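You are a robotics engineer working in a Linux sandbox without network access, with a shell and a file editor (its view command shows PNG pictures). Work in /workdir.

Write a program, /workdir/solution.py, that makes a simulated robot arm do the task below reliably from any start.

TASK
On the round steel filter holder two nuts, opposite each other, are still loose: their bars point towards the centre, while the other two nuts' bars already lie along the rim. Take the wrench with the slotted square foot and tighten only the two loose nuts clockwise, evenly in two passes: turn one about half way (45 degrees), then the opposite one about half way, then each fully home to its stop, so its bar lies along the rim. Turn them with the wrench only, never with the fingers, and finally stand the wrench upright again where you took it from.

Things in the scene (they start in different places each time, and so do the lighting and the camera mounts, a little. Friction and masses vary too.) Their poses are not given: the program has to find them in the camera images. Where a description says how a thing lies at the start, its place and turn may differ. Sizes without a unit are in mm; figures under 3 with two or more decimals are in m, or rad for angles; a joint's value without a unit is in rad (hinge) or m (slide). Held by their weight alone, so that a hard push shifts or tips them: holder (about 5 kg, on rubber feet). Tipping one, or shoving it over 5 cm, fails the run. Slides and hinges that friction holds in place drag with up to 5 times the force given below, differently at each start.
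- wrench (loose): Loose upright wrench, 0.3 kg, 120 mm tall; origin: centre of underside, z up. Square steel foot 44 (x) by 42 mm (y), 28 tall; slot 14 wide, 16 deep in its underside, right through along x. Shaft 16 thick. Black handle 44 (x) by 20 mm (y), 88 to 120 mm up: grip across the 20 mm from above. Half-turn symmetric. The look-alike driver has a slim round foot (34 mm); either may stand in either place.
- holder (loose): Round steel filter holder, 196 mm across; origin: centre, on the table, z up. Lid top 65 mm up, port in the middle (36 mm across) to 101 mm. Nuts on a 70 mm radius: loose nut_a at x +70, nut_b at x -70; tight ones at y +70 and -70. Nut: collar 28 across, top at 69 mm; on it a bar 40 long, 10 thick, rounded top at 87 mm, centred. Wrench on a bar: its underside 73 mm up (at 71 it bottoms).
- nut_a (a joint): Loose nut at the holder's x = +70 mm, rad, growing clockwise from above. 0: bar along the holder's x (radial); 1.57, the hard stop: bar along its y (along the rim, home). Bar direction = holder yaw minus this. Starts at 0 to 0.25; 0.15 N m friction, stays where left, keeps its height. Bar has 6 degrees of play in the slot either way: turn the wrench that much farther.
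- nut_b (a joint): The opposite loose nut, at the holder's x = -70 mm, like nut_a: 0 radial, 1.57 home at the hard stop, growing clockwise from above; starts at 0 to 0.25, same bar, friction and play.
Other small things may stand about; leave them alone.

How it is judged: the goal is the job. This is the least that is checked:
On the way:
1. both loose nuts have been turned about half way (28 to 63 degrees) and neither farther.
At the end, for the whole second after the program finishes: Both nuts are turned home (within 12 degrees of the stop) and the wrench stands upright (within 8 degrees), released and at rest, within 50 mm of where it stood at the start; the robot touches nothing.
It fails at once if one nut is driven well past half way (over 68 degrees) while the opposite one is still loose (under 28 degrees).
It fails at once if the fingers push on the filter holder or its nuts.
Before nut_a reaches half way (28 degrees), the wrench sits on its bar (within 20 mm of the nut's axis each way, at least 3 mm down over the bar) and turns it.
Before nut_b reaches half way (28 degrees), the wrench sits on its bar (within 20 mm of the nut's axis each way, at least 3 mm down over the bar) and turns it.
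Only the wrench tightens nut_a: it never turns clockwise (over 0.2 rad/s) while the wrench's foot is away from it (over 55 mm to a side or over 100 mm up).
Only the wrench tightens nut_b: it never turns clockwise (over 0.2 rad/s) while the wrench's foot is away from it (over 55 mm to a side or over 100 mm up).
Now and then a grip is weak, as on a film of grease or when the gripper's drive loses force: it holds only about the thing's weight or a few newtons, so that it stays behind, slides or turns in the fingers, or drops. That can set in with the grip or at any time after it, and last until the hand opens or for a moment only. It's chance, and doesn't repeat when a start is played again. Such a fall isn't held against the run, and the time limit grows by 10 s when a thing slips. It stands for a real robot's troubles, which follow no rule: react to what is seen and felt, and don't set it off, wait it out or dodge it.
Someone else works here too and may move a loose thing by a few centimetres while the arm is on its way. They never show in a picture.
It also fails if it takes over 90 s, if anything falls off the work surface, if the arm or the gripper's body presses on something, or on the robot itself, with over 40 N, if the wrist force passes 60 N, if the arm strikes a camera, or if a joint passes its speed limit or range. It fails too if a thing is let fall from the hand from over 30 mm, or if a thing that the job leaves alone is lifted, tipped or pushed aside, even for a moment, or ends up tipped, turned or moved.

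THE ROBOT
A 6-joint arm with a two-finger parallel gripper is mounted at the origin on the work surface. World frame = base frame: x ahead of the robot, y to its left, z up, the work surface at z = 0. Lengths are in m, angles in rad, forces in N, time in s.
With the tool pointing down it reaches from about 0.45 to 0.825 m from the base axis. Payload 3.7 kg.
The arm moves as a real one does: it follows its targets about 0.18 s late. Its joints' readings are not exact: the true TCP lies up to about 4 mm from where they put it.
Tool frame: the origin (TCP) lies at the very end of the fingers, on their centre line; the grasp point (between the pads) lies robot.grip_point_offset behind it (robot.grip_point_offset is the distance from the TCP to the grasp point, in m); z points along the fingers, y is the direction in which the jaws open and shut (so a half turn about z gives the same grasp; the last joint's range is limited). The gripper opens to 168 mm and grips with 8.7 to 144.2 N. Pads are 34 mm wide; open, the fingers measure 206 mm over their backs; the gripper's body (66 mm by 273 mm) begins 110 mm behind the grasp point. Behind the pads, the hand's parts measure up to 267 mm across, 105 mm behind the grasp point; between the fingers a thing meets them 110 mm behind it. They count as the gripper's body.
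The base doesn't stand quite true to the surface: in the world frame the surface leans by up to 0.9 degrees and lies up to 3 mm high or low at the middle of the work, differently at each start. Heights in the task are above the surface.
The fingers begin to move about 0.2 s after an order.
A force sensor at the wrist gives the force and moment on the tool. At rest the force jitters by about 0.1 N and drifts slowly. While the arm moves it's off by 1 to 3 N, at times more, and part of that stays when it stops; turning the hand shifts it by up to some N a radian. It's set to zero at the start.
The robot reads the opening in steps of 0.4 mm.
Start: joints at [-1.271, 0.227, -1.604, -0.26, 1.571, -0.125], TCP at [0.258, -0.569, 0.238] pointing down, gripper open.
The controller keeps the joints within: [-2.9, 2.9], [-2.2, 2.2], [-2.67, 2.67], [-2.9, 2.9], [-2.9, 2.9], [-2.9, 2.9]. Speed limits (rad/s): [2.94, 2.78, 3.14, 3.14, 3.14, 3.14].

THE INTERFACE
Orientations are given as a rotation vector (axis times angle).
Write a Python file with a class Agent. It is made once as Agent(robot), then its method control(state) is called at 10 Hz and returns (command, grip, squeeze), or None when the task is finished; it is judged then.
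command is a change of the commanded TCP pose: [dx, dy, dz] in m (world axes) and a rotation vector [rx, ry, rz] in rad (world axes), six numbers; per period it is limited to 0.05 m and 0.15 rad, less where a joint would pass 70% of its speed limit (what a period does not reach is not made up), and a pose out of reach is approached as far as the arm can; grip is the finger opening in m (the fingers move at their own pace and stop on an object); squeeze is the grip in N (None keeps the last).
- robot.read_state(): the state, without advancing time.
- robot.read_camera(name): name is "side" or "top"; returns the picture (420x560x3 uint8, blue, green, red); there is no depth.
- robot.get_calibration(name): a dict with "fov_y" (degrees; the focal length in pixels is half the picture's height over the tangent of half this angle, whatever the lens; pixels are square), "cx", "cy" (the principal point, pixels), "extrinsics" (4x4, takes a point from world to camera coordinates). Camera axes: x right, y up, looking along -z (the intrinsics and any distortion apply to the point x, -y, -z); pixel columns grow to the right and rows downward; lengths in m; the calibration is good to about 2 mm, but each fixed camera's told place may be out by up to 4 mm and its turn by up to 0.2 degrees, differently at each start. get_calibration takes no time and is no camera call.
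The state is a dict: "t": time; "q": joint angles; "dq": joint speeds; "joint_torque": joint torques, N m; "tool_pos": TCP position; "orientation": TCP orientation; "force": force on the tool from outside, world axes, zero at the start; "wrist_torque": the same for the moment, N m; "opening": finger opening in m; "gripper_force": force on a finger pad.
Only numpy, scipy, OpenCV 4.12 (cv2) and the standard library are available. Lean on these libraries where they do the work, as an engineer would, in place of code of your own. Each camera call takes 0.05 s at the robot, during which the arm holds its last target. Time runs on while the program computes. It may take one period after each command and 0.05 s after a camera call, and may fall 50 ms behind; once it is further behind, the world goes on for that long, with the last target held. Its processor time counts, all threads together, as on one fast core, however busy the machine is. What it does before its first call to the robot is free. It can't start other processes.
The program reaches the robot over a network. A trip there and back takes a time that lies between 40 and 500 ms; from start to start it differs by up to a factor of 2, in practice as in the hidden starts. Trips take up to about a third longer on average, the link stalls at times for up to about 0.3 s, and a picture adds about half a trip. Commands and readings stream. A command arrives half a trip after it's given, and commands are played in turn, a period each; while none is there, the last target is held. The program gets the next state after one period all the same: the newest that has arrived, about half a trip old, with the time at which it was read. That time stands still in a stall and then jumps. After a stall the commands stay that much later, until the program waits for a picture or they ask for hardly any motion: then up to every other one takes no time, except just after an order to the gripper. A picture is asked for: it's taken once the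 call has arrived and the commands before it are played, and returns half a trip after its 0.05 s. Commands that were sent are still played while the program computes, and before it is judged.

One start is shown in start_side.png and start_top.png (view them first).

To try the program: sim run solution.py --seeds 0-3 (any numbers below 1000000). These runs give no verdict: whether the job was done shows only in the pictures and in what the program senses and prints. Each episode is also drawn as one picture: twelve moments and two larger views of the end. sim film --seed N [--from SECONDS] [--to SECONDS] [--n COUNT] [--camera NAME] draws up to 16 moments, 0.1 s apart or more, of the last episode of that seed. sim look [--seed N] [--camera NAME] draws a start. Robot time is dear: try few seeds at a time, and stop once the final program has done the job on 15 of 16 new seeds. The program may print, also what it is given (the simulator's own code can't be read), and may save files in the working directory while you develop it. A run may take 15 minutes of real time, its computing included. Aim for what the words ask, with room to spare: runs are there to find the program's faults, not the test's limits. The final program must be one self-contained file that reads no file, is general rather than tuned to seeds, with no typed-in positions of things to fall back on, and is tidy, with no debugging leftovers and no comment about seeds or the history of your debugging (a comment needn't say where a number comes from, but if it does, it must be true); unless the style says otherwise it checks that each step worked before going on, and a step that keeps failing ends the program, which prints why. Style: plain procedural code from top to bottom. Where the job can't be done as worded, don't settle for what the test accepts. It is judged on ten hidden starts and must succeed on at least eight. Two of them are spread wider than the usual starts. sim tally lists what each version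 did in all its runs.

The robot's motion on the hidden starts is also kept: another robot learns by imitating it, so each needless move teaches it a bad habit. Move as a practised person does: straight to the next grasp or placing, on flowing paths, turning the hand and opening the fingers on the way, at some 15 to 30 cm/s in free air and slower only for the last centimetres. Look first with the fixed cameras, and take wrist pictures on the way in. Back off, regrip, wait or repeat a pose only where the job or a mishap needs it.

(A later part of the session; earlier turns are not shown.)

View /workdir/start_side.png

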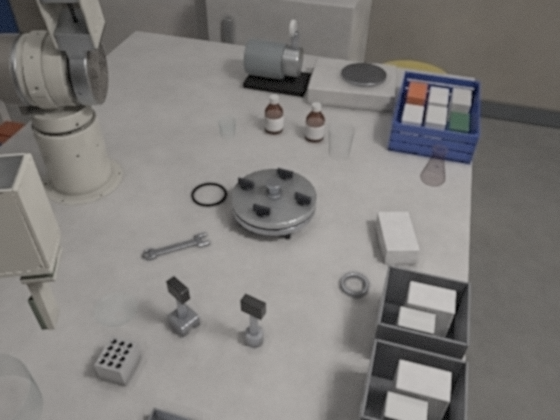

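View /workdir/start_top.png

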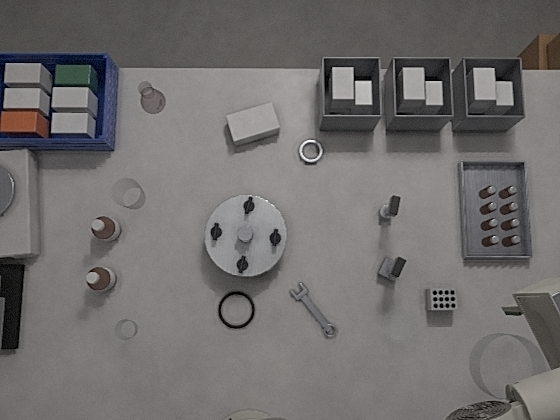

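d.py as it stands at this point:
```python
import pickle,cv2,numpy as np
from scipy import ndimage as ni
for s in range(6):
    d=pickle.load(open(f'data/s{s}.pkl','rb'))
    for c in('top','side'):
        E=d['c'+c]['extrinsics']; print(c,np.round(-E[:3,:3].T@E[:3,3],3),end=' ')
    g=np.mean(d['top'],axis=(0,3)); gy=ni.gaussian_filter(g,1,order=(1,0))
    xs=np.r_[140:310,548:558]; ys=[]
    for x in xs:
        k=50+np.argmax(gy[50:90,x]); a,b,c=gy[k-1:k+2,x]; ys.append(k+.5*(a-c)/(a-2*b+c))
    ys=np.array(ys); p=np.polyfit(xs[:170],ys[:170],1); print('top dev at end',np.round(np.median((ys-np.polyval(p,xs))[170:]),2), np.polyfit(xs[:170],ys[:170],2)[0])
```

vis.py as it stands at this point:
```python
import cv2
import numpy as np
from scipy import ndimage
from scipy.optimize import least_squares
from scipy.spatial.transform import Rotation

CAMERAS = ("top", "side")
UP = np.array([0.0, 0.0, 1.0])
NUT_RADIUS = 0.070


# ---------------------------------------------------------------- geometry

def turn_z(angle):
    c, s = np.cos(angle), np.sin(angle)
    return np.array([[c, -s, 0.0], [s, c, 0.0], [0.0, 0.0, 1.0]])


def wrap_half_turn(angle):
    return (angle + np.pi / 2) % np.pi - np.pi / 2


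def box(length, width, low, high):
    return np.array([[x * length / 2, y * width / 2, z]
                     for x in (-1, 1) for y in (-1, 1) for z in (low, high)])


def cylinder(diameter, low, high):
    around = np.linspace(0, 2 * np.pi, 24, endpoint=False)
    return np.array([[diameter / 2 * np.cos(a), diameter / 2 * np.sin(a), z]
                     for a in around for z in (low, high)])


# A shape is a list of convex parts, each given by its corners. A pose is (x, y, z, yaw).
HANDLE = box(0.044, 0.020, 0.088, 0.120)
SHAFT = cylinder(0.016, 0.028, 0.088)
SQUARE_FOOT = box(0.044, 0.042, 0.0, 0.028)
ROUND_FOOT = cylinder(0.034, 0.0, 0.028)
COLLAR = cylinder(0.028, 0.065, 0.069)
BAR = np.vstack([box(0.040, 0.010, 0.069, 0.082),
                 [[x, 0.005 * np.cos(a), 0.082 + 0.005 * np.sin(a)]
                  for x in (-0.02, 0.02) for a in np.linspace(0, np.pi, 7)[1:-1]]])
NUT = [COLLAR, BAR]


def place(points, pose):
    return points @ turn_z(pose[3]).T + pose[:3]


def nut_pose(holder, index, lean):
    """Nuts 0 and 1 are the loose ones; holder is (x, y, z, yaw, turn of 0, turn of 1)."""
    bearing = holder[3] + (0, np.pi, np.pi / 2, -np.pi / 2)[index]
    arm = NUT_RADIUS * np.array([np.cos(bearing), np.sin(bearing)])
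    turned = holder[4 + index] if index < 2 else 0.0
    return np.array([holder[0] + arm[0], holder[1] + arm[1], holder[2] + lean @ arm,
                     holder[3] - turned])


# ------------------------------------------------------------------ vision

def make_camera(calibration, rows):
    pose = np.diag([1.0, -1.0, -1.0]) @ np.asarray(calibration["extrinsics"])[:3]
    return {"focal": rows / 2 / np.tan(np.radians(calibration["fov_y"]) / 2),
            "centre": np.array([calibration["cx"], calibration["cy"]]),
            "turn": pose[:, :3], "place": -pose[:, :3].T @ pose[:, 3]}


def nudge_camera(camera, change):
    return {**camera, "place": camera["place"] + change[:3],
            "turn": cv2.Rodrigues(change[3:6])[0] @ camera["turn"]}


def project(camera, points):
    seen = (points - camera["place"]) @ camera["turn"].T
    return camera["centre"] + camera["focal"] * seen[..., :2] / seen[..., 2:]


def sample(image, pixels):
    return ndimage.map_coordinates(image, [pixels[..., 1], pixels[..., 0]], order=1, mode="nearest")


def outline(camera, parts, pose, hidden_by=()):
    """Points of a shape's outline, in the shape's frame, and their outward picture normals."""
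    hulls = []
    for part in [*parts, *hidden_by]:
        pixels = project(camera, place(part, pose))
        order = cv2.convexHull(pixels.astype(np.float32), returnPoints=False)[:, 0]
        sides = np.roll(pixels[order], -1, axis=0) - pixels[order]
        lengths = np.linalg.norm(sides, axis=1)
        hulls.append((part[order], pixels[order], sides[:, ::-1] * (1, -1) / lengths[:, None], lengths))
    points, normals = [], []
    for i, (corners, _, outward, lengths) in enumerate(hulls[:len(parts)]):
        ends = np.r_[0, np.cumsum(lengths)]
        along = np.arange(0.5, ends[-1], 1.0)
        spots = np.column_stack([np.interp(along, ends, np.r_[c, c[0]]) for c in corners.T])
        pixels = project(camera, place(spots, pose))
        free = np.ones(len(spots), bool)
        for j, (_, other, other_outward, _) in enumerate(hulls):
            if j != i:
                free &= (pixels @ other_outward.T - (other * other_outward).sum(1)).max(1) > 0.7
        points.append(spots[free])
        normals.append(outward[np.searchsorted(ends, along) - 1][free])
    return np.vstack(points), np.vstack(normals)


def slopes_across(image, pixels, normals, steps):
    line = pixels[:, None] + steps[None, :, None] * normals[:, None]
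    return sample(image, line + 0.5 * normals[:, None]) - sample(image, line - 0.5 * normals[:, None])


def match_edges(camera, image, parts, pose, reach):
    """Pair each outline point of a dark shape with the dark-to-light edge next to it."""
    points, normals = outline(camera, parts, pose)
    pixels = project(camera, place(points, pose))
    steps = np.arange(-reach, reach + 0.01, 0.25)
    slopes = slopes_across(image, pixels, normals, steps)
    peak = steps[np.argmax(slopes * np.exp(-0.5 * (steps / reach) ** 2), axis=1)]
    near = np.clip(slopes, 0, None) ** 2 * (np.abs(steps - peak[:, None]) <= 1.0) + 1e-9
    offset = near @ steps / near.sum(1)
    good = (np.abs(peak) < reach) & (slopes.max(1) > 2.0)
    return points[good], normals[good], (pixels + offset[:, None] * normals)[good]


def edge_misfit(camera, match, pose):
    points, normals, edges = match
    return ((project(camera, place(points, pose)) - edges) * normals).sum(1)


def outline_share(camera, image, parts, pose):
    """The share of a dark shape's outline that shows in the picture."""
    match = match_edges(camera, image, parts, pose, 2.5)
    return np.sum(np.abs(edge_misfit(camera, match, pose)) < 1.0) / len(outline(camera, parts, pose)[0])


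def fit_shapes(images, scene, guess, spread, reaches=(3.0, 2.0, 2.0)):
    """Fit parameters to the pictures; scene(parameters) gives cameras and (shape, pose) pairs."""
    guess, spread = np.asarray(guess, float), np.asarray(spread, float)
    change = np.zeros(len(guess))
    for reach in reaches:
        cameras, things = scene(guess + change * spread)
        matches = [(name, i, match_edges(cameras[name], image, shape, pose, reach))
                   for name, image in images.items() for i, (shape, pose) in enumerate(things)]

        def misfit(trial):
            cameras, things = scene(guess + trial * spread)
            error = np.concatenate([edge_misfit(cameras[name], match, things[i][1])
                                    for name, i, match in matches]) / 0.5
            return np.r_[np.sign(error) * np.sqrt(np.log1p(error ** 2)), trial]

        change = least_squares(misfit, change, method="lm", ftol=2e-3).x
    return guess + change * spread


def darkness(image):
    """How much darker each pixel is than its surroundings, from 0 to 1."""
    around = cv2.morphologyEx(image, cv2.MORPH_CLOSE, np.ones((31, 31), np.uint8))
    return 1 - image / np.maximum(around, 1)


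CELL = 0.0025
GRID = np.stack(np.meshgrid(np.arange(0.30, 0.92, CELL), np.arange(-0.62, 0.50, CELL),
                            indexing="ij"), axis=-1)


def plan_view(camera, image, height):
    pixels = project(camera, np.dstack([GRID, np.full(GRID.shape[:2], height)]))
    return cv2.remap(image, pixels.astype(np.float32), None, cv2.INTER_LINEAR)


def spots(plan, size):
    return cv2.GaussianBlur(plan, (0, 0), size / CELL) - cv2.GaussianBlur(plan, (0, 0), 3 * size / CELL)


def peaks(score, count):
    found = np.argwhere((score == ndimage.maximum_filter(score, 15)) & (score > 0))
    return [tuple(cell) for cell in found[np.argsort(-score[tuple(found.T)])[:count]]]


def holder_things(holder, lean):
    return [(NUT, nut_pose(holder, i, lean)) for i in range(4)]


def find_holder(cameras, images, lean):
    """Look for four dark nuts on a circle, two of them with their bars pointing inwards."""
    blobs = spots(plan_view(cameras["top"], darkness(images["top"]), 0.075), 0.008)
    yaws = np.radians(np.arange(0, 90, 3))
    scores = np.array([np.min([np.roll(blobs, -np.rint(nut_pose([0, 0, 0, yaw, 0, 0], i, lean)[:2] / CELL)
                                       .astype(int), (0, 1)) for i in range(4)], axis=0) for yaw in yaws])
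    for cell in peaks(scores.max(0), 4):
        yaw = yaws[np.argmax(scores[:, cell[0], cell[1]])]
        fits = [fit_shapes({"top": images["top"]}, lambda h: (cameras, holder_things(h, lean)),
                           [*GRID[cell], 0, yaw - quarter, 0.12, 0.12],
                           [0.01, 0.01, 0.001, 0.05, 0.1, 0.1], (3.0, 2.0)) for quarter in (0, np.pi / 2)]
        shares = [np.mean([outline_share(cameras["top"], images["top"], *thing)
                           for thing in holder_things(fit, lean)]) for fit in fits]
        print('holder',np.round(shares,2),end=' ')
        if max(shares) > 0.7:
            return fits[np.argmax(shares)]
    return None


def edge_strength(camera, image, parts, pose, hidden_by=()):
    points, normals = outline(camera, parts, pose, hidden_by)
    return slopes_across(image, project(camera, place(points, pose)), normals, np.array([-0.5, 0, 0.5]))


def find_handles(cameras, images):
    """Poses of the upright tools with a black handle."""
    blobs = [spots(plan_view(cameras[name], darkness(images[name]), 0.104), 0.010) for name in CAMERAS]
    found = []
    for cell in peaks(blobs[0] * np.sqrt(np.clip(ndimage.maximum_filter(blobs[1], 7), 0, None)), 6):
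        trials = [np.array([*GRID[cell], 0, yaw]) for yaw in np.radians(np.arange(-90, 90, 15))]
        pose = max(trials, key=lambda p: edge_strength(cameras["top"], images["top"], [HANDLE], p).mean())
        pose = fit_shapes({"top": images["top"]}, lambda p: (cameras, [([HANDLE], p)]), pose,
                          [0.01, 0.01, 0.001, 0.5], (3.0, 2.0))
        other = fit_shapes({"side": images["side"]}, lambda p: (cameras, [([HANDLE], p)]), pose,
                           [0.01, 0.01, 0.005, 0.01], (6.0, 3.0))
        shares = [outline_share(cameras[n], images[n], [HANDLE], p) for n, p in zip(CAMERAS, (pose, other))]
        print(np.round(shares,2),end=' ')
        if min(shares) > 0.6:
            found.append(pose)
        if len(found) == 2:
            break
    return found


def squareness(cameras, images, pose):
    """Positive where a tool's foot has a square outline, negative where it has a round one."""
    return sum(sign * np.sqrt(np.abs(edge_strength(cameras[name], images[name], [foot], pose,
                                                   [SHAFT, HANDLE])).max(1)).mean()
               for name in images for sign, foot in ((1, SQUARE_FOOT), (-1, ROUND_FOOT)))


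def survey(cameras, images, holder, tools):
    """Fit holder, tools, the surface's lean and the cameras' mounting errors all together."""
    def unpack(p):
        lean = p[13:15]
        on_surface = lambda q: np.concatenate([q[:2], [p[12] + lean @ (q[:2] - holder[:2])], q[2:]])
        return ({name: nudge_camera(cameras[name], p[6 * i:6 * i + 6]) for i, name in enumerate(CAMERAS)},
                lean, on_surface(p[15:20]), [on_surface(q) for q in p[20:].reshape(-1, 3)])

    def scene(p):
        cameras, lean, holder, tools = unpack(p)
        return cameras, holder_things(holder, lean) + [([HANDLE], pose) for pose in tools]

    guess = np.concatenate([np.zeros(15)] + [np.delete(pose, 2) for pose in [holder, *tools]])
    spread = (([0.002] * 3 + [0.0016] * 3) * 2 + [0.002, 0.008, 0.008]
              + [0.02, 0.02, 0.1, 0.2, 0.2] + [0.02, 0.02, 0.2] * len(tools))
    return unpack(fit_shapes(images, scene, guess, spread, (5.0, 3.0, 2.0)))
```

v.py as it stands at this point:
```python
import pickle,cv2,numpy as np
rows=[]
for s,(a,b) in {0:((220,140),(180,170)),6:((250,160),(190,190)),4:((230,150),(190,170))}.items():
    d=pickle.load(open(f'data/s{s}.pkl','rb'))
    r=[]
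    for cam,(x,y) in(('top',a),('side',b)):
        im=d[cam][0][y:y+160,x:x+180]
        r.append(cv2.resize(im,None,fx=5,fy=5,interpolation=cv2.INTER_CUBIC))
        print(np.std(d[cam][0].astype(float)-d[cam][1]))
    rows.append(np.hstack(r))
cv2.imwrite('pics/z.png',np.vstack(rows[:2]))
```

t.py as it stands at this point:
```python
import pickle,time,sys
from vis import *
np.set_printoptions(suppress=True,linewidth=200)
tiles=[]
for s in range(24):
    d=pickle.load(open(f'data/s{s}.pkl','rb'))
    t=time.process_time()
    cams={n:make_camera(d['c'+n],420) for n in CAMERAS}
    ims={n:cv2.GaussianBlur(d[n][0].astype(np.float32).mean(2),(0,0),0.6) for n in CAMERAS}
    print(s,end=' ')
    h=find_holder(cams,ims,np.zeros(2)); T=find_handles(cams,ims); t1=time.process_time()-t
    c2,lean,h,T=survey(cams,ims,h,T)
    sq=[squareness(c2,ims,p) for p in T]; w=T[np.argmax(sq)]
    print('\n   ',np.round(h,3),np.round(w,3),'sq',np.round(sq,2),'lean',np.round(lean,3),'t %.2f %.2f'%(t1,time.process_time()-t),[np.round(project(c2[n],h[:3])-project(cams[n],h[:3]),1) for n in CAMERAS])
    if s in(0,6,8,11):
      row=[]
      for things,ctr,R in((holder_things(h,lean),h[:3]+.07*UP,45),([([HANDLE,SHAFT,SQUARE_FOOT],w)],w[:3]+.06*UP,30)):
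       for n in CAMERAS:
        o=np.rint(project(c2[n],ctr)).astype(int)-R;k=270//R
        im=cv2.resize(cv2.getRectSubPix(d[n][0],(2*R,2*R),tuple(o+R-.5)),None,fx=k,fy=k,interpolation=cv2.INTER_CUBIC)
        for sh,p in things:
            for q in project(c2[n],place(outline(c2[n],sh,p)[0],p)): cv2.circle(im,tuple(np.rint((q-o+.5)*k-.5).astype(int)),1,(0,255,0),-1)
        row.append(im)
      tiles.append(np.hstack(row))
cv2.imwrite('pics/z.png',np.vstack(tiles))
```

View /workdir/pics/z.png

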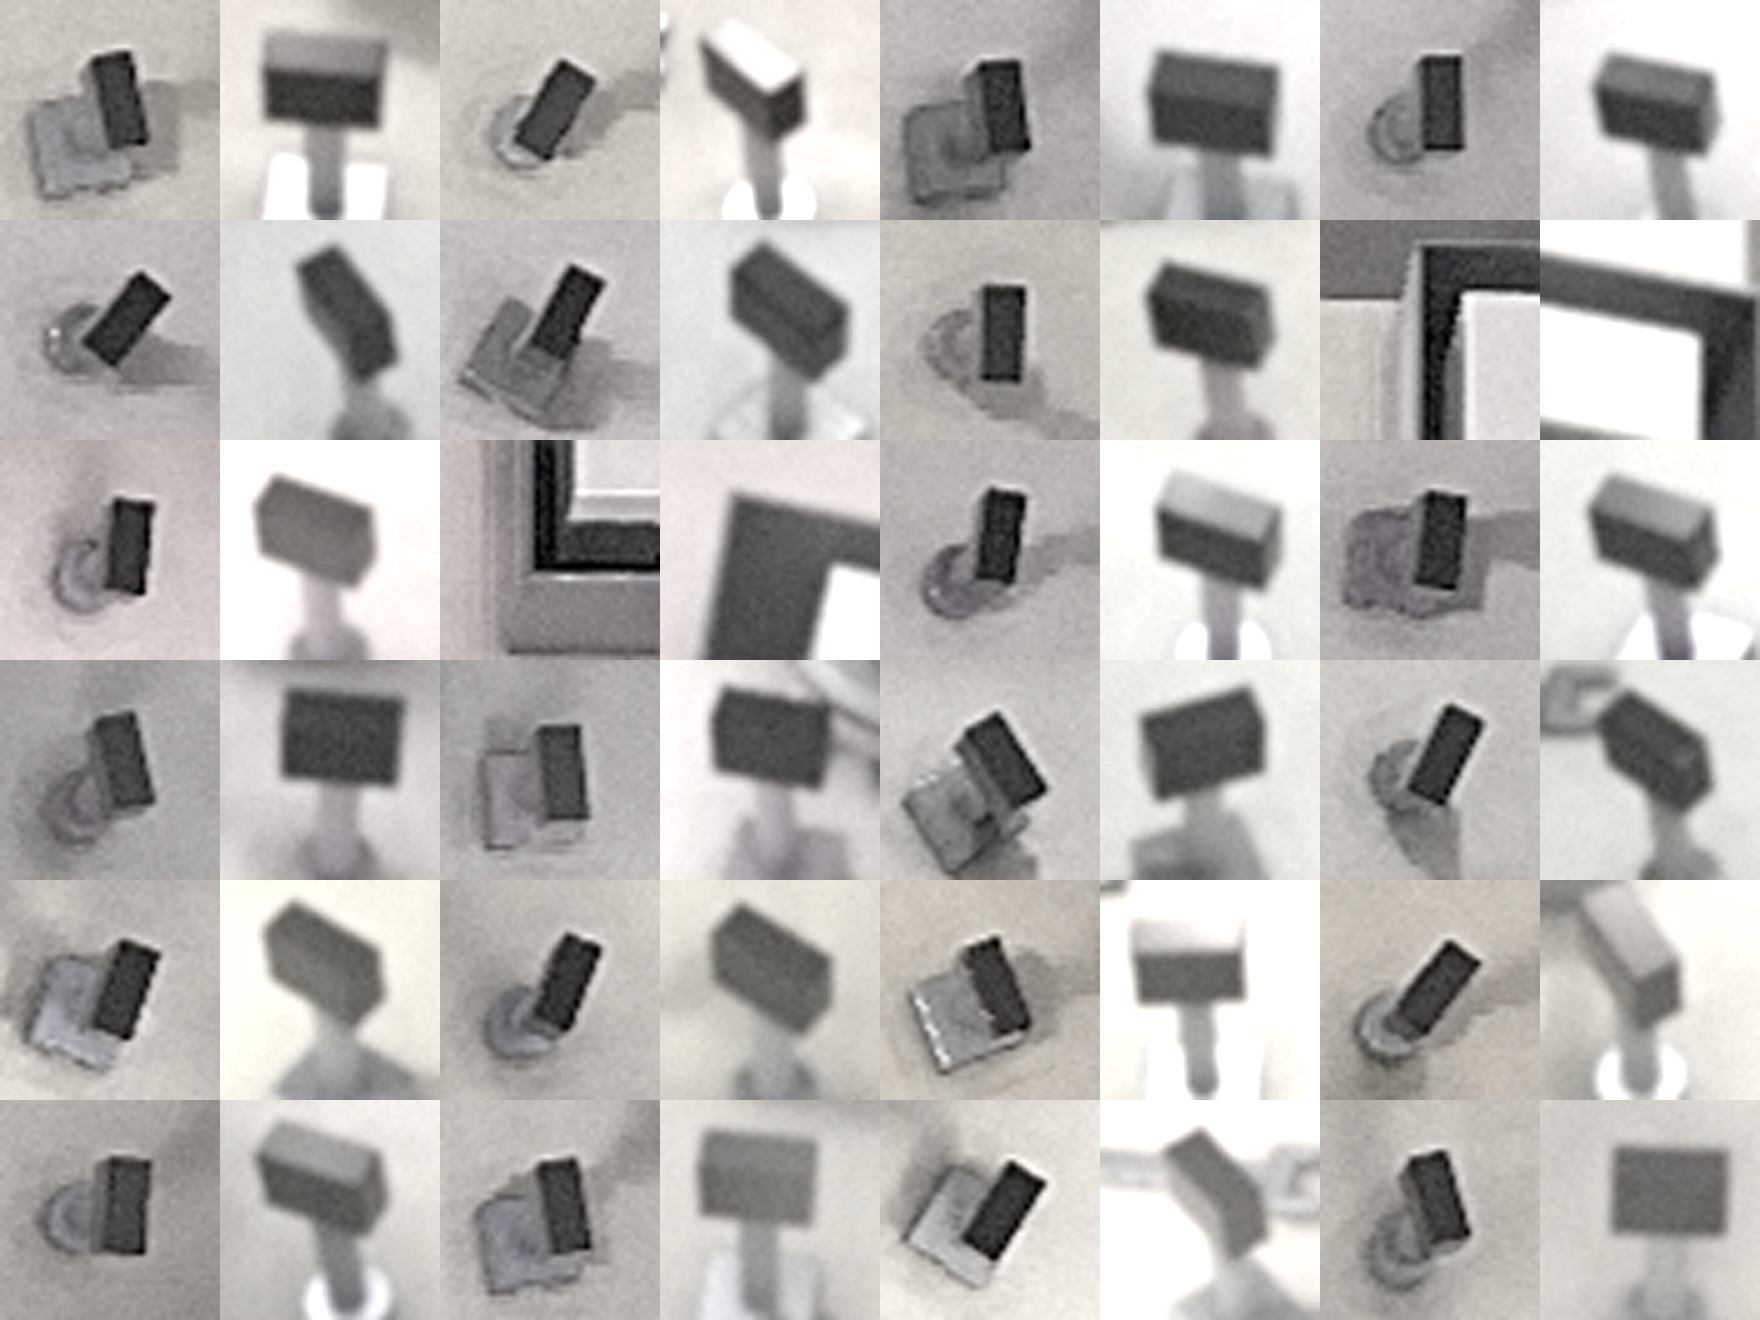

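```bash
cd /workdir; python3 - <<'E'
s=open('vis.py').read()
s=s.replace('''NUT = [COLLAR, BAR]
''','''# What looks black to each camera. Seen from above, the handle's sides mirror the table.
DARK_NUT = {"top": [COLLAR, BAR], "side": [COLLAR, BAR]}
DARK_HANDLE = {"top": [HANDLE[1::2]], "side": [HANDLE]}
''')
s=s.replace("(NUT, nut_pose","(DARK_NUT, nut_pose").replace("match_edges(cameras[name], image, shape, pose","match_edges(cameras[name], image, shape[name], pose")
s=s.replace('''outline_share(cameras["top"], images["top"], *thing)
                           for thing in''','''outline_share(cameras["top"], images["top"], shape["top"], pose)
                           for shape, pose in''')
s=s.replace("[([HANDLE], pose) for","[(DARK_HANDLE, pose) for")
a=s.index('def find_handles');b=s.index('def squareness')
s=s[:a]+'''def find_handles(cameras, images):
    """Poses of the upright tools: rectangles darker than the ground on all four sides."""
    plan = np.log(cv2.blur(plan_view(cameras["top"], images["top"], 0.120), (2, 2)) + 10)
    inside = np.array([[x, y, 0] for x in (-0.016, 0, 0.016) for y in (-0.004, 0.004)])
    around = np.array([[x, y, 0] for x in (-0.014, 0.014) for y in (-0.016, 0.016)]
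                      + [[-0.028, 0, 0], [0.028, 0, 0]])
    yaws = np.radians(np.arange(-90, 90, 10))
    scores = np.array([shifted(plan, around @ turn_z(yaw).T).min(0)
                       - shifted(plan, inside @ turn_z(yaw).T).max(0) for yaw in yaws])
    found = []
    for cell in peaks(scores.max(0), 4):
        pose = fit_shapes({"top": images["top"]}, lambda p: (cameras, [(DARK_HANDLE, p)]),
                          [*GRID[cell], 0, yaws[np.argmax(scores[:, cell[0], cell[1]])]],
                          [0.01, 0.01, 0.001, 0.5], (3.0, 2.0))
        print(np.round([scores.max(0)[cell],outline_share(cameras["top"], images["top"], DARK_HANDLE["top"], pose)],2),end=' ')
        if outline_share(cameras["top"], images["top"], DARK_HANDLE["top"], pose) > 0.8:
            found.append(pose)
    return found[:2]


'''+s[b:]
s=s.replace('''def peaks(''','''def shifted(plan, offsets):
    return np.array([np.roll(plan, -np.rint(offset[:2] / CELL).astype(int), (0, 1)) for offset in offsets])


def peaks(''')
a=s.index('    scores = np.array([np.min([np.roll');b=s.index('    for cell in peaks(scores.max(0), 4):\n        yaw =')
s=s[:a]+'''    scores = np.array([shifted(blobs, [nut_pose([0, 0, 0, yaw, 0, 0], i, lean) for i in range(4)]).min(0)
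                       for yaw in yaws])
'''+s[b:]
open('vis.py','w').write(s)
E
OMP_NUM_THREADS=1 OPENBLAS_NUM_THREADS=1 python3 t.py
```

View /workdir/pics/z.png

```text
0 holder [0.59 0.99] [0.66 0.8 ] [0.66 1.  ] [0.6  0.54] [0.56 1.  ] 
    [ 0.602 -0.041 -0.003 -0.733  0.04   0.171] [ 0.595 -0.289 -0.005  0.183] sq [ 3.22 -4.12] lean [-0.007  0.011] t 0.17 0.40 [array([ 1.7, -1.6]), array([-1.1, -0.8])]
Traceback (most recent call last):
  File "/workdir/t.py", line 22, in <module>
    for q in project(c2[n],place(outline(c2[n],sh,p)[0],p)): cv2.circle(im,tuple(np.rint((q-o+.5)*k-.5).astype(int)),1,(0,255,0),-1)
                                 ~~~~~~~^^^^^^^^^^^^
  File "/workdir/vis.py", line 88, in outline
    pixels = project(camera, place(part, pose))
                             ~~~~~^^^^^^^^^^^^
  File "/workdir/vis.py", line 49, in place
    return points @ turn_z(pose[3]).T + pose[:3]
           ~~~~~~~^~~~~~~~~~~~~~~~~~~
numpy._core._exceptions._UFuncNoLoopError: ufunc 'matmul' did not contain a loop with signature matching types (dtype('<U3'), dtype('float64')) -> None
```

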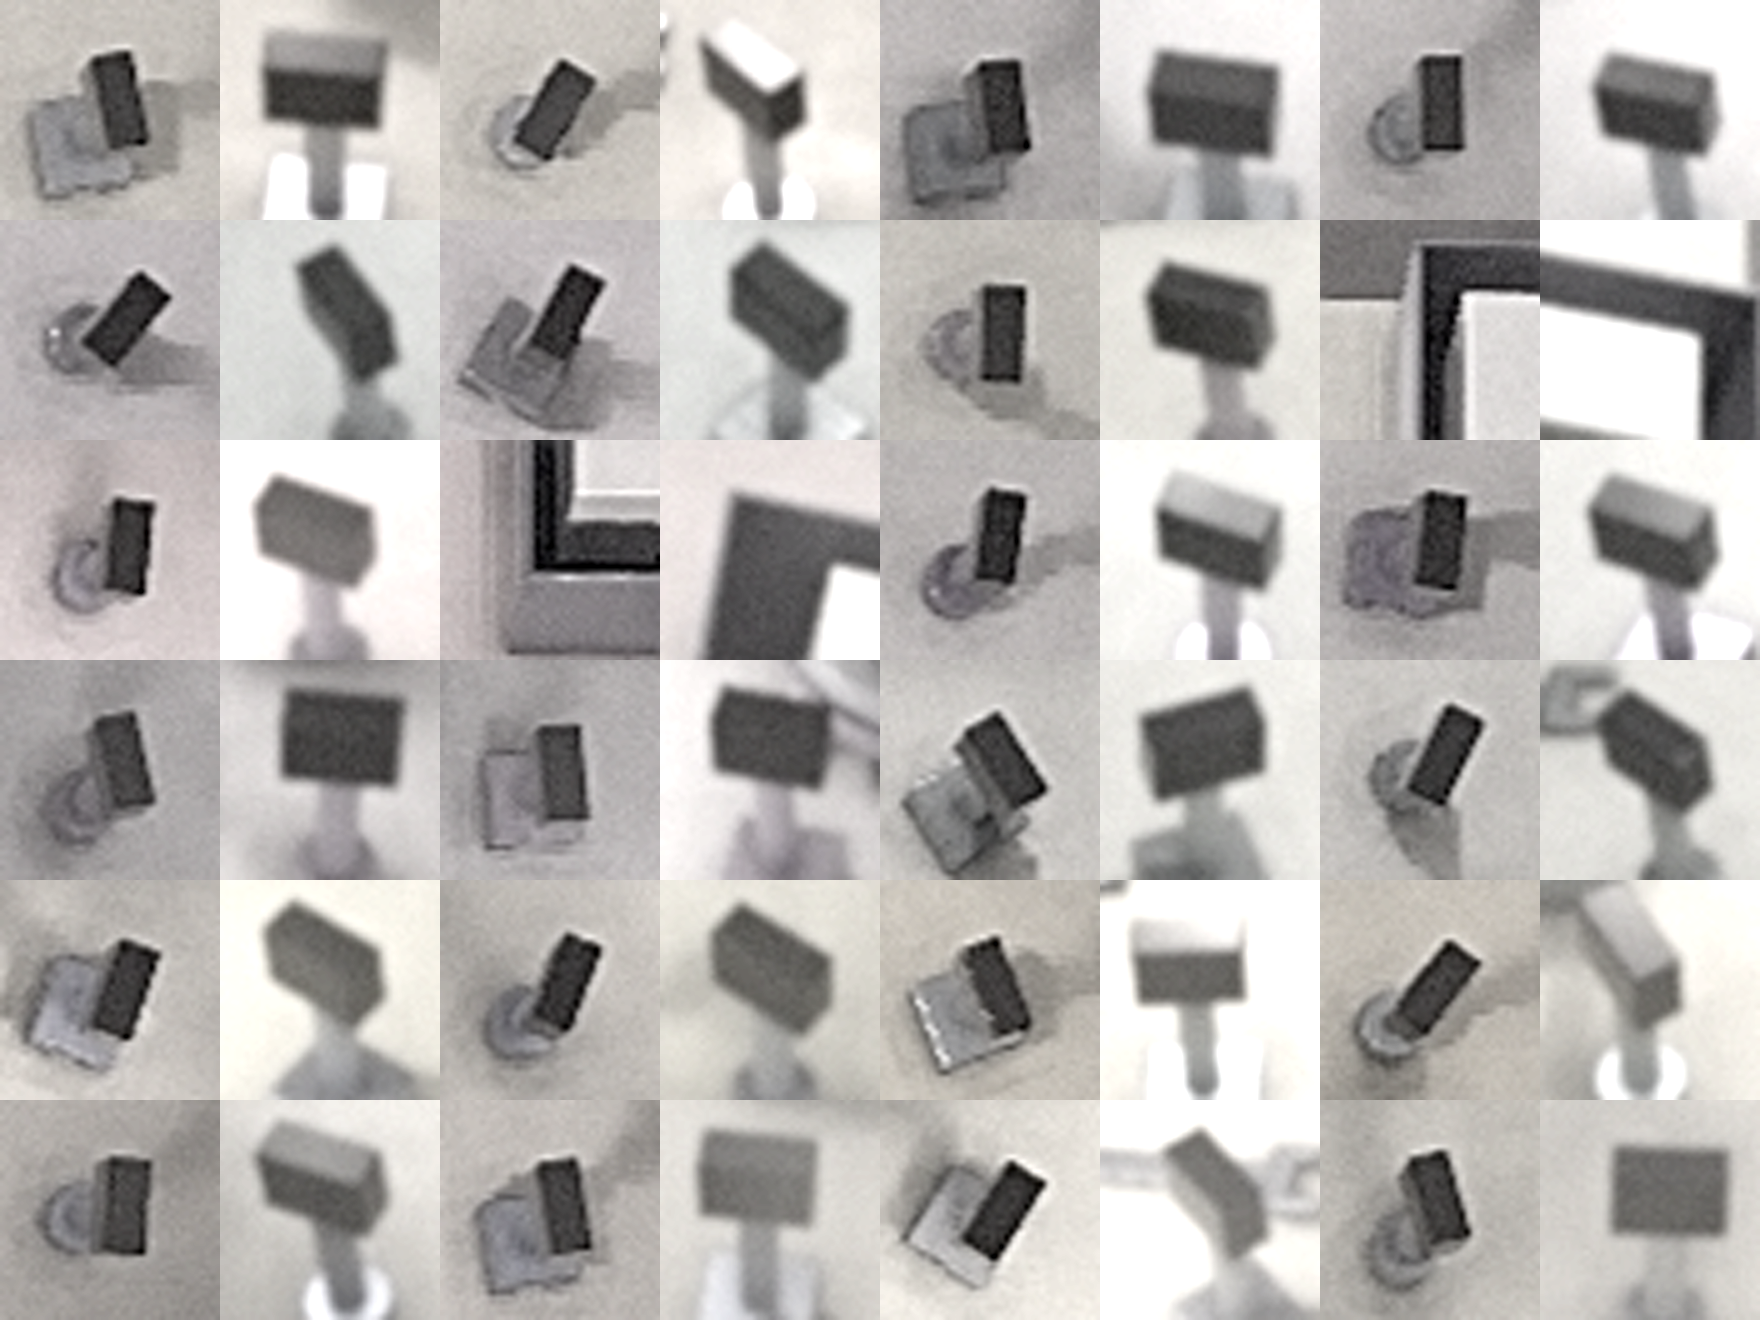

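```bash
cd /workdir; python3 - <<'E'
s=open('vis.py').read()
a=s.index('        print(np.round([scores.max');b=s.index('def squareness')
s=s[:a]+'''        above = outline_share(cameras["top"], images["top"], DARK_HANDLE["top"], pose)
        nearby = search(cameras["side"], images["side"], [([HANDLE], pose)], 0.018)
        beside = outline_share(cameras["side"], images["side"], [HANDLE], pose + [*nearby, 0, 0])
        print(np.round([scores.max(0)[cell],above,beside],2),end=' ')
        if above > 0.85 and beside > 0.5:
            found.append(pose)
        if len(found) == 2:
            break
    return found


'''+s[b:]
s=s.replace('''peaks(scores.max(0), 4):
        pose =''','''peaks(scores.max(0), 10):
        pose =''')
s=s.replace('''def find_handles''','''def search(camera, image, things, reach):
    """The level shift that lays the outlines of dark shapes best on the picture's edges."""
    steps = np.arange(-reach, reach + 1e-6, 0.003)
    shifts = np.array([[x, y, 0.0] for x in steps for y in steps])
    score = 0.0
    for parts, pose in things:
        points, normals = (every[::3] for every in outline(camera, parts, pose))
        pixels = project(camera, place(points, pose) + shifts[:, None])
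        slopes = sample(image, pixels + normals) - sample(image, pixels - normals)
        score = score + np.tanh(slopes / 20).sum(1)
    return shifts[np.argmax(score), :2]


def find_handles''')
s=s.replace('''    return ndimage.map_coordinates(image, [pixels[..., 1], pixels[..., 0]], order=1, mode="nearest")''','''    return cv2.remap(image, pixels.astype(np.float32), None, cv2.INTER_LINEAR,
                     borderMode=cv2.BORDER_REPLICATE)''')
s=s.replace('''    pixels = project(camera, np.dstack([GRID, np.full(GRID.shape[:2], height)]))
    return cv2.remap(image, pixels.astype(np.float32), None, cv2.INTER_LINEAR)''','''    return sample(image, project(camera, np.dstack([GRID, np.full(GRID.shape[:2], height)])))''')
open('vis.py','w').write(s)
E
sed -i 's/outline(c2\[n\],sh,p)/outline(c2[n],sh[n] if type(sh)==dict else sh,p)/' t.py
OMP_NUM_THREADS=1 OPENBLAS_NUM_THREADS=1 python3 t.py
```

```text
0 holder [0.59 0.99] [0.66 0.8  0.37] [0.66 1.   0.62] [0.6  0.57 0.28] [0.56 1.   0.53] 
    [ 0.602 -0.04  -0.004 -0.733  0.034  0.184] [ 0.594 -0.288 -0.005  0.184] sq [ 3.28 -4.1 ] lean [-0.014  0.008] t 0.21 0.46 [array([ 2.2, -1.8]), array([-1.4, -0.2])]
1 holder [1.   0.48] [0.59 0.98 0.45] [0.58 0.74 0.26] [0.52 1.   0.53] [0.41 0.73 0.38] [0.36 0.73 0.18] [0.33 0.5  0.41] [0.33 0.62 0.29] [0.31 0.64 0.22] [0.29 0.75 0.45] [0.25 0.79 0.32] 
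    [ 0.586  0.054 -0.006  0.705  0.187  0.053] [ 0.58  -0.353 -0.009  0.074] sq [2.49] lean [-0.006  0.008] t 0.24 0.42 [array([1.5, 0.2]), array([0.9, 2.2])]
2 holder [0.49 0.95] [0.69 1.   0.59] [0.63 1.   0.47] [0.56 0.79 0.32] [0.47 0.76 0.46] [0.43 0.55 0.1 ] [0.39 0.73 0.15] [0.38 0.59 0.14] [0.34 0.51 0.6 ] [0.27 0.59 0.26] [0.27 0.61 0.43] 
    [ 0.592 -0.035 -0.004 -0.538  0.217  0.146] [ 0.444 -0.292 -0.009 -0.756] sq [-3.62] lean [0.014 0.011] t 0.25 0.42 [array([ 3., -1.]), array([0.4, 0.3])]
3 holder [0.99 0.5 ] [0.68 1.   0.4 ] [0.48 0.81 0.25] [0.48 0.83 0.35] [0.39 0.31 0.33] [0.38 0.46 0.29] [0.37 0.58 0.5 ] [0.32 0.57 0.36] [0.32 0.42 0.32] [0.31 0.6  0.26] [0.31 0.37 0.21] 
Traceback (most recent call last):
  File "/workdir/t.py", line 13, in <module>
    sq=[squareness(c2,ims,p) for p in T]; w=T[np.argmax(sq)]
                                              ~~~~~~~~~^^^^
ValueError: attempt to get argmax of an empty sequence
```

```bash
cd /workdir; sed -i 's/above > 0.85 and beside > 0.5/above > 0.9 and beside > 0.1/' vis.py; cat > t3.py <<'E'
import pickle,time,sys,vis
from vis import *
vis.print=lambda *a,**k:0
np.set_printoptions(suppress=True,linewidth=200)
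for s in range(8):
  d=pickle.load(open(f'data/s{s}.pkl','rb'))
  cams={n:make_camera(d['c'+n],420) for n in CAMERAS}
  for g in(1,2.2):
    ims={n:cv2.GaussianBlur(140*(d[n][0].astype(np.float32).mean(2)/140)**g,(0,0),0.6) for n in CAMERAS}
    if g==1:h0=find_holder(cams,ims,np.zeros(2)); T0=find_handles(cams,ims)
    c2,lean,h,T=survey(cams,ims,h0,T0)
    out=[]
    for n in CAMERAS:
      for th in(holder_things(h,lean),[(DARK_HANDLE,p) for p in T]):
        e=np.concatenate([edge_misfit(c2[n],match_edges(c2[n],ims[n],sh[n],p,2.5),p) for sh,p in th]); out+=[np.median(e),np.median(abs(e-np.median(e)))]
    print(s,g,np.round(out,2),np.round(h,4),np.round(T[0],4))
E
python3 t3.py
```

```text
0 1 [0.21 0.18 0.16 0.15 0.67 0.23 0.4  0.35] [ 0.6015 -0.0398 -0.0036 -0.7331  0.0342  0.1837] [ 0.5944 -0.2879 -0.0055  0.1842]
0 2.2 [-0.01  0.13  0.03  0.14  0.3   0.17  0.17  0.25] [ 0.6015 -0.0426 -0.001  -0.7328  0.0203  0.1885] [ 0.5946 -0.2899 -0.0038  0.1785]
1 1 [0.15 0.16 0.16 0.1  0.34 0.27 0.71 0.36] [ 0.5865  0.0545 -0.0068  0.706   0.1871  0.0517] [ 0.4631 -0.2561 -0.0077 -0.0129]
1 2.2 [-0.02  0.14  0.02  0.11 -0.08  0.25  0.5   0.2 ] [ 0.5868  0.0508 -0.004   0.707   0.1893  0.0598] [ 0.4637 -0.2588 -0.004  -0.0173]
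2 1 [0.2  0.19 0.12 0.18 0.53 0.3  0.53 0.34] [ 0.5925 -0.0341 -0.0049 -0.5371  0.2146  0.1577] [ 0.444  -0.2917 -0.0111 -0.7716]
2 2.2 [-0.01  0.16  0.02  0.17  0.15  0.17  0.36  0.21] [ 0.5935 -0.0375 -0.0018 -0.5352  0.1912  0.1293] [ 0.4456 -0.2937 -0.006  -0.7429]
3 1 [0.2  0.18 0.25 0.11 0.34 0.24 0.96 0.56] [ 0.6179 -0.1056 -0.0045  0.2304  0.1408  0.1603] [ 0.4092 -0.2693 -0.0063 -0.0648]
3 2.2 [-0.03  0.17  0.07  0.07 -0.03  0.2   0.65  0.37] [ 0.6181 -0.1085 -0.0015  0.2294  0.149   0.1674] [ 0.4104 -0.2722 -0.0053 -0.0336]
4 1 [ 0.19  0.12 -0.03  0.36  0.11  0.25  0.45  0.7 ] [ 0.5702 -0.0425 -0.0022 -0.8634  0.2066  0.2384] [ 0.4968 -0.2999 -0.0059 -0.1318]
4 2.2 [-0.01  0.11 -0.1   0.3  -0.12  0.2   0.49  0.38] [ 0.5708 -0.0448 -0.0005 -0.862   0.203   0.2478] [ 0.4973 -0.3011 -0.0011 -0.1309]
5 1 [0.23 0.19 0.21 0.13 0.71 0.48 0.67 0.42] [ 0.5267  0.0432 -0.0062 -0.083   0.26    0.2516] [ 0.59   -0.2853 -0.0107 -0.1596]
5 2.2 [-0.02  0.13  0.01  0.17  0.29  0.28  0.49  0.2 ] [ 0.5273  0.0402 -0.0036 -0.0835  0.248   0.2458] [ 0.5914 -0.2875 -0.0099 -0.1723]
6 1 [0.11 0.14 0.11 0.1  0.32 0.25 0.54 0.31] [ 0.5536 -0.106  -0.0037 -0.2072  0.2622  0.2271] [ 0.5111 -0.2631 -0.006   0.1011]
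6 2.2 [-0.05  0.11 -0.04  0.14 -0.06  0.2   0.37  0.23] [ 0.5548 -0.1089 -0.0009 -0.2078  0.2407  0.2214] [ 0.5121 -0.2652 -0.0017  0.0964]
7 1 [ 0.2   0.13 -0.11  0.36  0.22  0.19  0.63  0.59] [ 0.6088  0.1545 -0.001  -0.574   0.1448  0.1607] [ 0.4373 -0.2646 -0.0096 -0.5034]
7 2.2 [-0.02  0.11 -0.12  0.33 -0.06  0.21  0.53  0.34] [ 0.6085  0.1521  0.0006 -0.5732  0.1262  0.1479] [ 0.4371 -0.2659 -0.0064 -0.4863]
```

```bash
cd /workdir; cat > t3.py <<'E'
import pickle,time,sys,vis
from vis import *
vis.print=lambda *a,**k:0
np.set_printoptions(suppress=True,linewidth=200)
for low in(.088,.092,.094,.096):
 vis.DARK_HANDLE['side']=[box(.044,.02,low,.12)];R=[]
 for s in range(16):
    d=pickle.load(open(f'data/s{s}.pkl','rb'))
    cams={n:make_camera(d['c'+n],420) for n in CAMERAS}
    ims={n:cv2.GaussianBlur(140*(d[n][0].astype(np.float32).mean(2)/140)**2.2,(0,0),0.6) for n in CAMERAS}
    h0=find_holder(cams,ims,np.zeros(2)); T0=find_handles(cams,ims)
    c2,lean,h,T=survey(cams,ims,h0,T0);n='side'
    for p in T:
        m=match_edges(c2[n],ims[n],vis.DARK_HANDLE[n],p,2.5);e=edge_misfit(c2[n],m,p);N=m[1]
        R.append([np.median(e[k]) if k.any() else np.nan for k in(N[:,0]>.8,N[:,0]<-.8,N[:,1]>.7,N[:,1]<-.7)]+[p[2]*1e3,h[2]*1e3])
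 print(low,np.round(np.nanmedian(R,0),2),np.round(np.nanstd(R,0),2),len(R))
E
python3 t3.py
```

```text
0.088 [ 0.38  0.34  0.48  0.39 -4.62 -1.3 ] [0.25 0.29 0.22 0.31 2.67 1.12] 22
0.092 [ 0.37  0.46 -0.02  0.   -4.18 -0.75] [0.14 0.2  0.08 0.15 2.25 0.98] 22
0.094 [ 0.36  0.49 -0.26 -0.23 -3.8  -0.4 ] [0.13 0.19 0.12 0.11 2.2  0.96] 22
0.096 [ 0.36  0.44 -0.64 -0.28 -3.85 -0.23] [0.18 0.25 0.23 0.26 2.19 1.  ] 22
```

```bash
cd /workdir; sed -i 's/cv2.GaussianBlur(d\[n\]\[0\].astype(np.float32).mean(2),/cv2.GaussianBlur(140*(d[n][0].astype(np.float32).mean(2)\/140)**2.2,/' t.py; sed -i 's/above > 0.9 and beside > 0.1/above > 0.8 and beside > 0.45/' vis.py; OMP_NUM_THREADS=1 OPENBLAS_NUM_THREADS=1 python3 t.py
cat > d.py <<'E'
import pickle,cv2,numpy as np
from scipy import ndimage as ni
for s in range(6):
    d=pickle.load(open(f'data/s{s}.pkl','rb')); print(d['cside'].keys())
E
python3 d.py | head -1
```

```text
0 holder [0.57 0.97] [1.04 0.95 0.72] [1.01 1.   0.42] [0.93 0.55 0.25] [0.82 0.63 0.51] [0.77 0.67 0.45] [0.69 0.49 0.18] [0.59 0.65 0.32] [0.54 0.8  0.47] [0.54 0.7  0.46] [0.53 0.28 0.19] 
    [ 0.601 -0.042 -0.001 -0.733  0.013  0.186] [ 0.594 -0.289 -0.004  0.179] sq [4.57] lean [-0.003  0.012] t 0.28 0.42 [array([ 1.5, -1.7]), array([-1.1, -0. ])]
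1 holder [0.99 0.49] [0.98 0.98 0.73] [0.75 0.98 0.83] 
    [ 0.587  0.051 -0.004  0.707  0.192  0.061] [ 0.581 -0.356 -0.006  0.073] sq [-4.18  3.29] lean [-0.015  0.006] t 0.16 0.36 [array([0.3, 0.6]), array([0.9, 2. ])]
2 holder [0.57 0.95] [1.09 1.   0.69] [0.79 1.   0.63] 
    [ 0.593 -0.037 -0.002 -0.535  0.192  0.13 ] [ 0.623 -0.313 -0.005 -0.487] sq [-4.19  2.57] lean [0.005 0.013] t 0.16 0.34 [array([ 2.2, -0.4]), array([0.4, 0.5])]
3 holder [1.   0.49] [1.15 1.   0.49] [0.7  0.42 0.29] [0.64 0.69 0.63] [0.57 0.67 0.3 ] [0.54 0.71 0.38] [0.51 0.73 0.48] [0.44 0.4  0.43] [0.41 0.46 0.26] [0.34 0.61 0.35] [0.33 0.42 0.26] 
    [ 0.618 -0.109 -0.001  0.229  0.148  0.17 ] [ 0.41  -0.272 -0.005 -0.033] sq [-4.34] lean [0.018 0.001] t 0.23 0.37 [array([ 0.8, -0.3]), array([0.3, 0.9])]
4 holder [0.46 1.  ] [1.16 0.96 0.88] [0.92 0.49 0.51] [0.69 0.64 0.49] [0.67 0.68 0.52] [0.65 0.81 0.37] [0.64 0.83 0.89] 
    [ 0.571 -0.044 -0.002 -0.861  0.207  0.248] [ 0.652 -0.255 -0.004 -0.441] sq [-4.53  3.07] lean [-0.006  0.008] t 0.15 0.29 [array([ 0.3, -0.8]), array([-0.8,  0. ])]
5 holder [0.46 0.95] [1.02 0.98 0.74] [0.99 1.   0.67] 
    [ 0.527  0.04  -0.004 -0.083  0.245  0.251] [ 0.458 -0.303 -0.01  -0.18 ] sq [ 3.47 -6.46] lean [-0.001  0.019] t 0.11 0.22 [array([ 2.2, -1. ]), array([-0.6, -0.1])]
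6 holder [0.45 1.  ] [0.75 0.42 0.17] [0.67 0.96 0.96] [0.66 0.55 0.42] [0.64 0.76 0.43] [0.64 0.79 0.77] [0.47 0.57 0.38] [0.47 0.58 0.42] [0.47 0.61 0.28] [0.45 0.54 0.32] [0.37 0.47 0.28] 
    [ 0.555 -0.11  -0.    -0.209  0.239  0.225] [ 0.512 -0.266 -0.001  0.097] sq [3.] lean [-0.005  0.005] t 0.16 0.26 [array([1.8, 0.4]), array([ 1. , -0.6])]
7 holder [0.47 0.98] [1.02 0.51 0.29] [0.88 0.53 0.49] [0.81 0.38 0.38] [0.73 1.   0.61] [0.69 0.78 0.22] [0.63 0.93 0.59] 
    [ 0.608  0.155 -0.001 -0.573  0.121  0.148] [ 0.622 -0.295 -0.008  0.547] sq [-3.25  4.89] lean [0.009 0.015] t 0.15 0.27 [array([ 1.7, -1.2]), array([-0.4, -0.9])]
8 holder [0.99 0.52] [1.09 0.58 0.2 ] [1.08 0.95 0.94] [1.04 0.93 0.93] 
    [ 0.548  0.167 -0.002  0.294  0.031  0.207] [ 0.488 -0.298 -0.004 -0.383] sq [ 2.38 -2.87] lean [-0.007  0.005] t 0.12 0.22 [array([ 1.4, -0.8]), array([0.2, 0.8])]
9 holder [0.99 0.49] [1.1  0.89 0.7 ] [0.92 0.96 0.85] 
    [ 0.623  0.021 -0.001  0.182  0.178  0.243] [ 0.482 -0.233  0.001  0.353] sq [-4.87  1.88] lean [-0.008 -0.002] t 0.11 0.24 [array([ 0.5, -1.9]), array([-1.9,  0.4])]
10 holder [0.51 0.98] [0.84 1.   0.9 ] [0.76 0.79 0.64] [0.72 0.91 0.87] 
    [ 0.52  -0.022 -0.001 -0.496  0.199  0.209] [ 0.575 -0.272 -0.005  0.193] sq [ 2.85 -4.08] lean [-0.005  0.015] t 0.13 0.24 [array([ 1.5, -1.4]), array([-0.9, -1.4])]
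11 holder [0.43 0.98] [1.41 1.   0.77] [0.93 0.67 1.  ] [0.76 0.88 0.4 ] [0.65 0.67 0.15] [0.58 0.57 0.28] [0.56 0.6  0.21] [0.52 0.49 0.26] [0.47 0.48 0.34] [0.44 0.46 0.45] [0.39 0.41 0.41] 
    [ 0.491  0.024 -0.002 -0.25   0.052  0.041] [ 0.403 -0.284 -0.004 -0.622] sq [1.91] lean [0.006 0.004] t 0.17 0.28 [array([0.5, 0.6]), array([1., 0.])]
12 holder [0.47 1.  ] [1.45 0.93 0.75] [1.35 0.65 0.64] [0.64 0.65 0.34] [0.53 0.56 0.29] [0.53 0.83 0.53] 
    [ 0.607  0.208 -0.002 -0.068  0.067  0.103] [ 0.644 -0.248 -0.003 -0.363] sq [ 2.8  -0.14] lean [0.014 0.004] t 0.14 0.30 [array([ 1.4, -0.9]), array([-1.,  0.])]
13 holder [0.97 0.42] [0.9  1.   0.66] [0.86 0.66 0.37] [0.83 0.98 0.96] 
    [ 0.51   0.118 -0.001 -0.016  0.106  0.2  ] [ 0.601 -0.251 -0.005 -0.561] sq [-3.17  2.15] lean [-0.008  0.01 ] t 0.13 0.27 [array([ 0.7, -2.6]), array([-1.9,  0.3])]
14 holder [0.98 0.44] [1.2  0.72 0.98] [0.85 0.57 0.5 ] [0.76 0.82 0.69] [0.67 0.79 0.49] [0.62 0.66 0.28] [0.61 0.56 0.38] [0.59 0.64 0.31] [0.47 0.52 0.33] [0.42 0.26 0.31] [0.34 0.57 0.47] 
    [ 0.516 -0.069 -0.001  0.538  0.183  0.096] [ 0.613 -0.304 -0.    -0.391] sq [-3.58] lean [ 0.003 -0.003] t 0.17 0.29 [array([-0.5, -0.4]), array([0.2, 1.4])]
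15 holder [0.5  0.98] [0.88 0.85 0.48] [0.81 0.51 0.63] [0.53 0.47 0.35] [0.53 0.52 0.31] [0.48 0.59 0.41] [0.4  0.55 0.37] [0.3  0.53 0.4 ] [0.28 0.25 0.29] [0.28 0.33 0.33] [0.27 0.42 0.26] 
    [ 0.544 -0.031 -0.001 -0.527  0.257  0.007] [ 0.363 -0.428 -0.    -1.533] sq [-0.48] lean [ 0.001 -0.001] t 0.16 0.24 [array([ 0.4, -0.3]), array([0.1, 1.2])]
16 holder [1.   0.55] [1.32 0.67 0.68] [0.97 0.76 0.29] [0.89 0.42 0.13] [0.74 0.65 0.32] [0.57 0.71 0.8 ] [0.54 0.65 0.46] [0.5  0.45 0.33] [0.47 0.83 0.18] [0.45 0.51 0.48] [0.42 0.64 0.37] dict_keys(['fov_y', 'cx', 'cy', 'extrinsics'])
Traceback (most recent call last):
  File "/workdir/t.py", line 13, in <module>
    sq=[squareness(c2,ims,p) for p in T]; w=T[np.argmax(sq)]
                                              ~~~~~~~~~^^^^
ValueError: attempt to get argmax of an empty sequence
```

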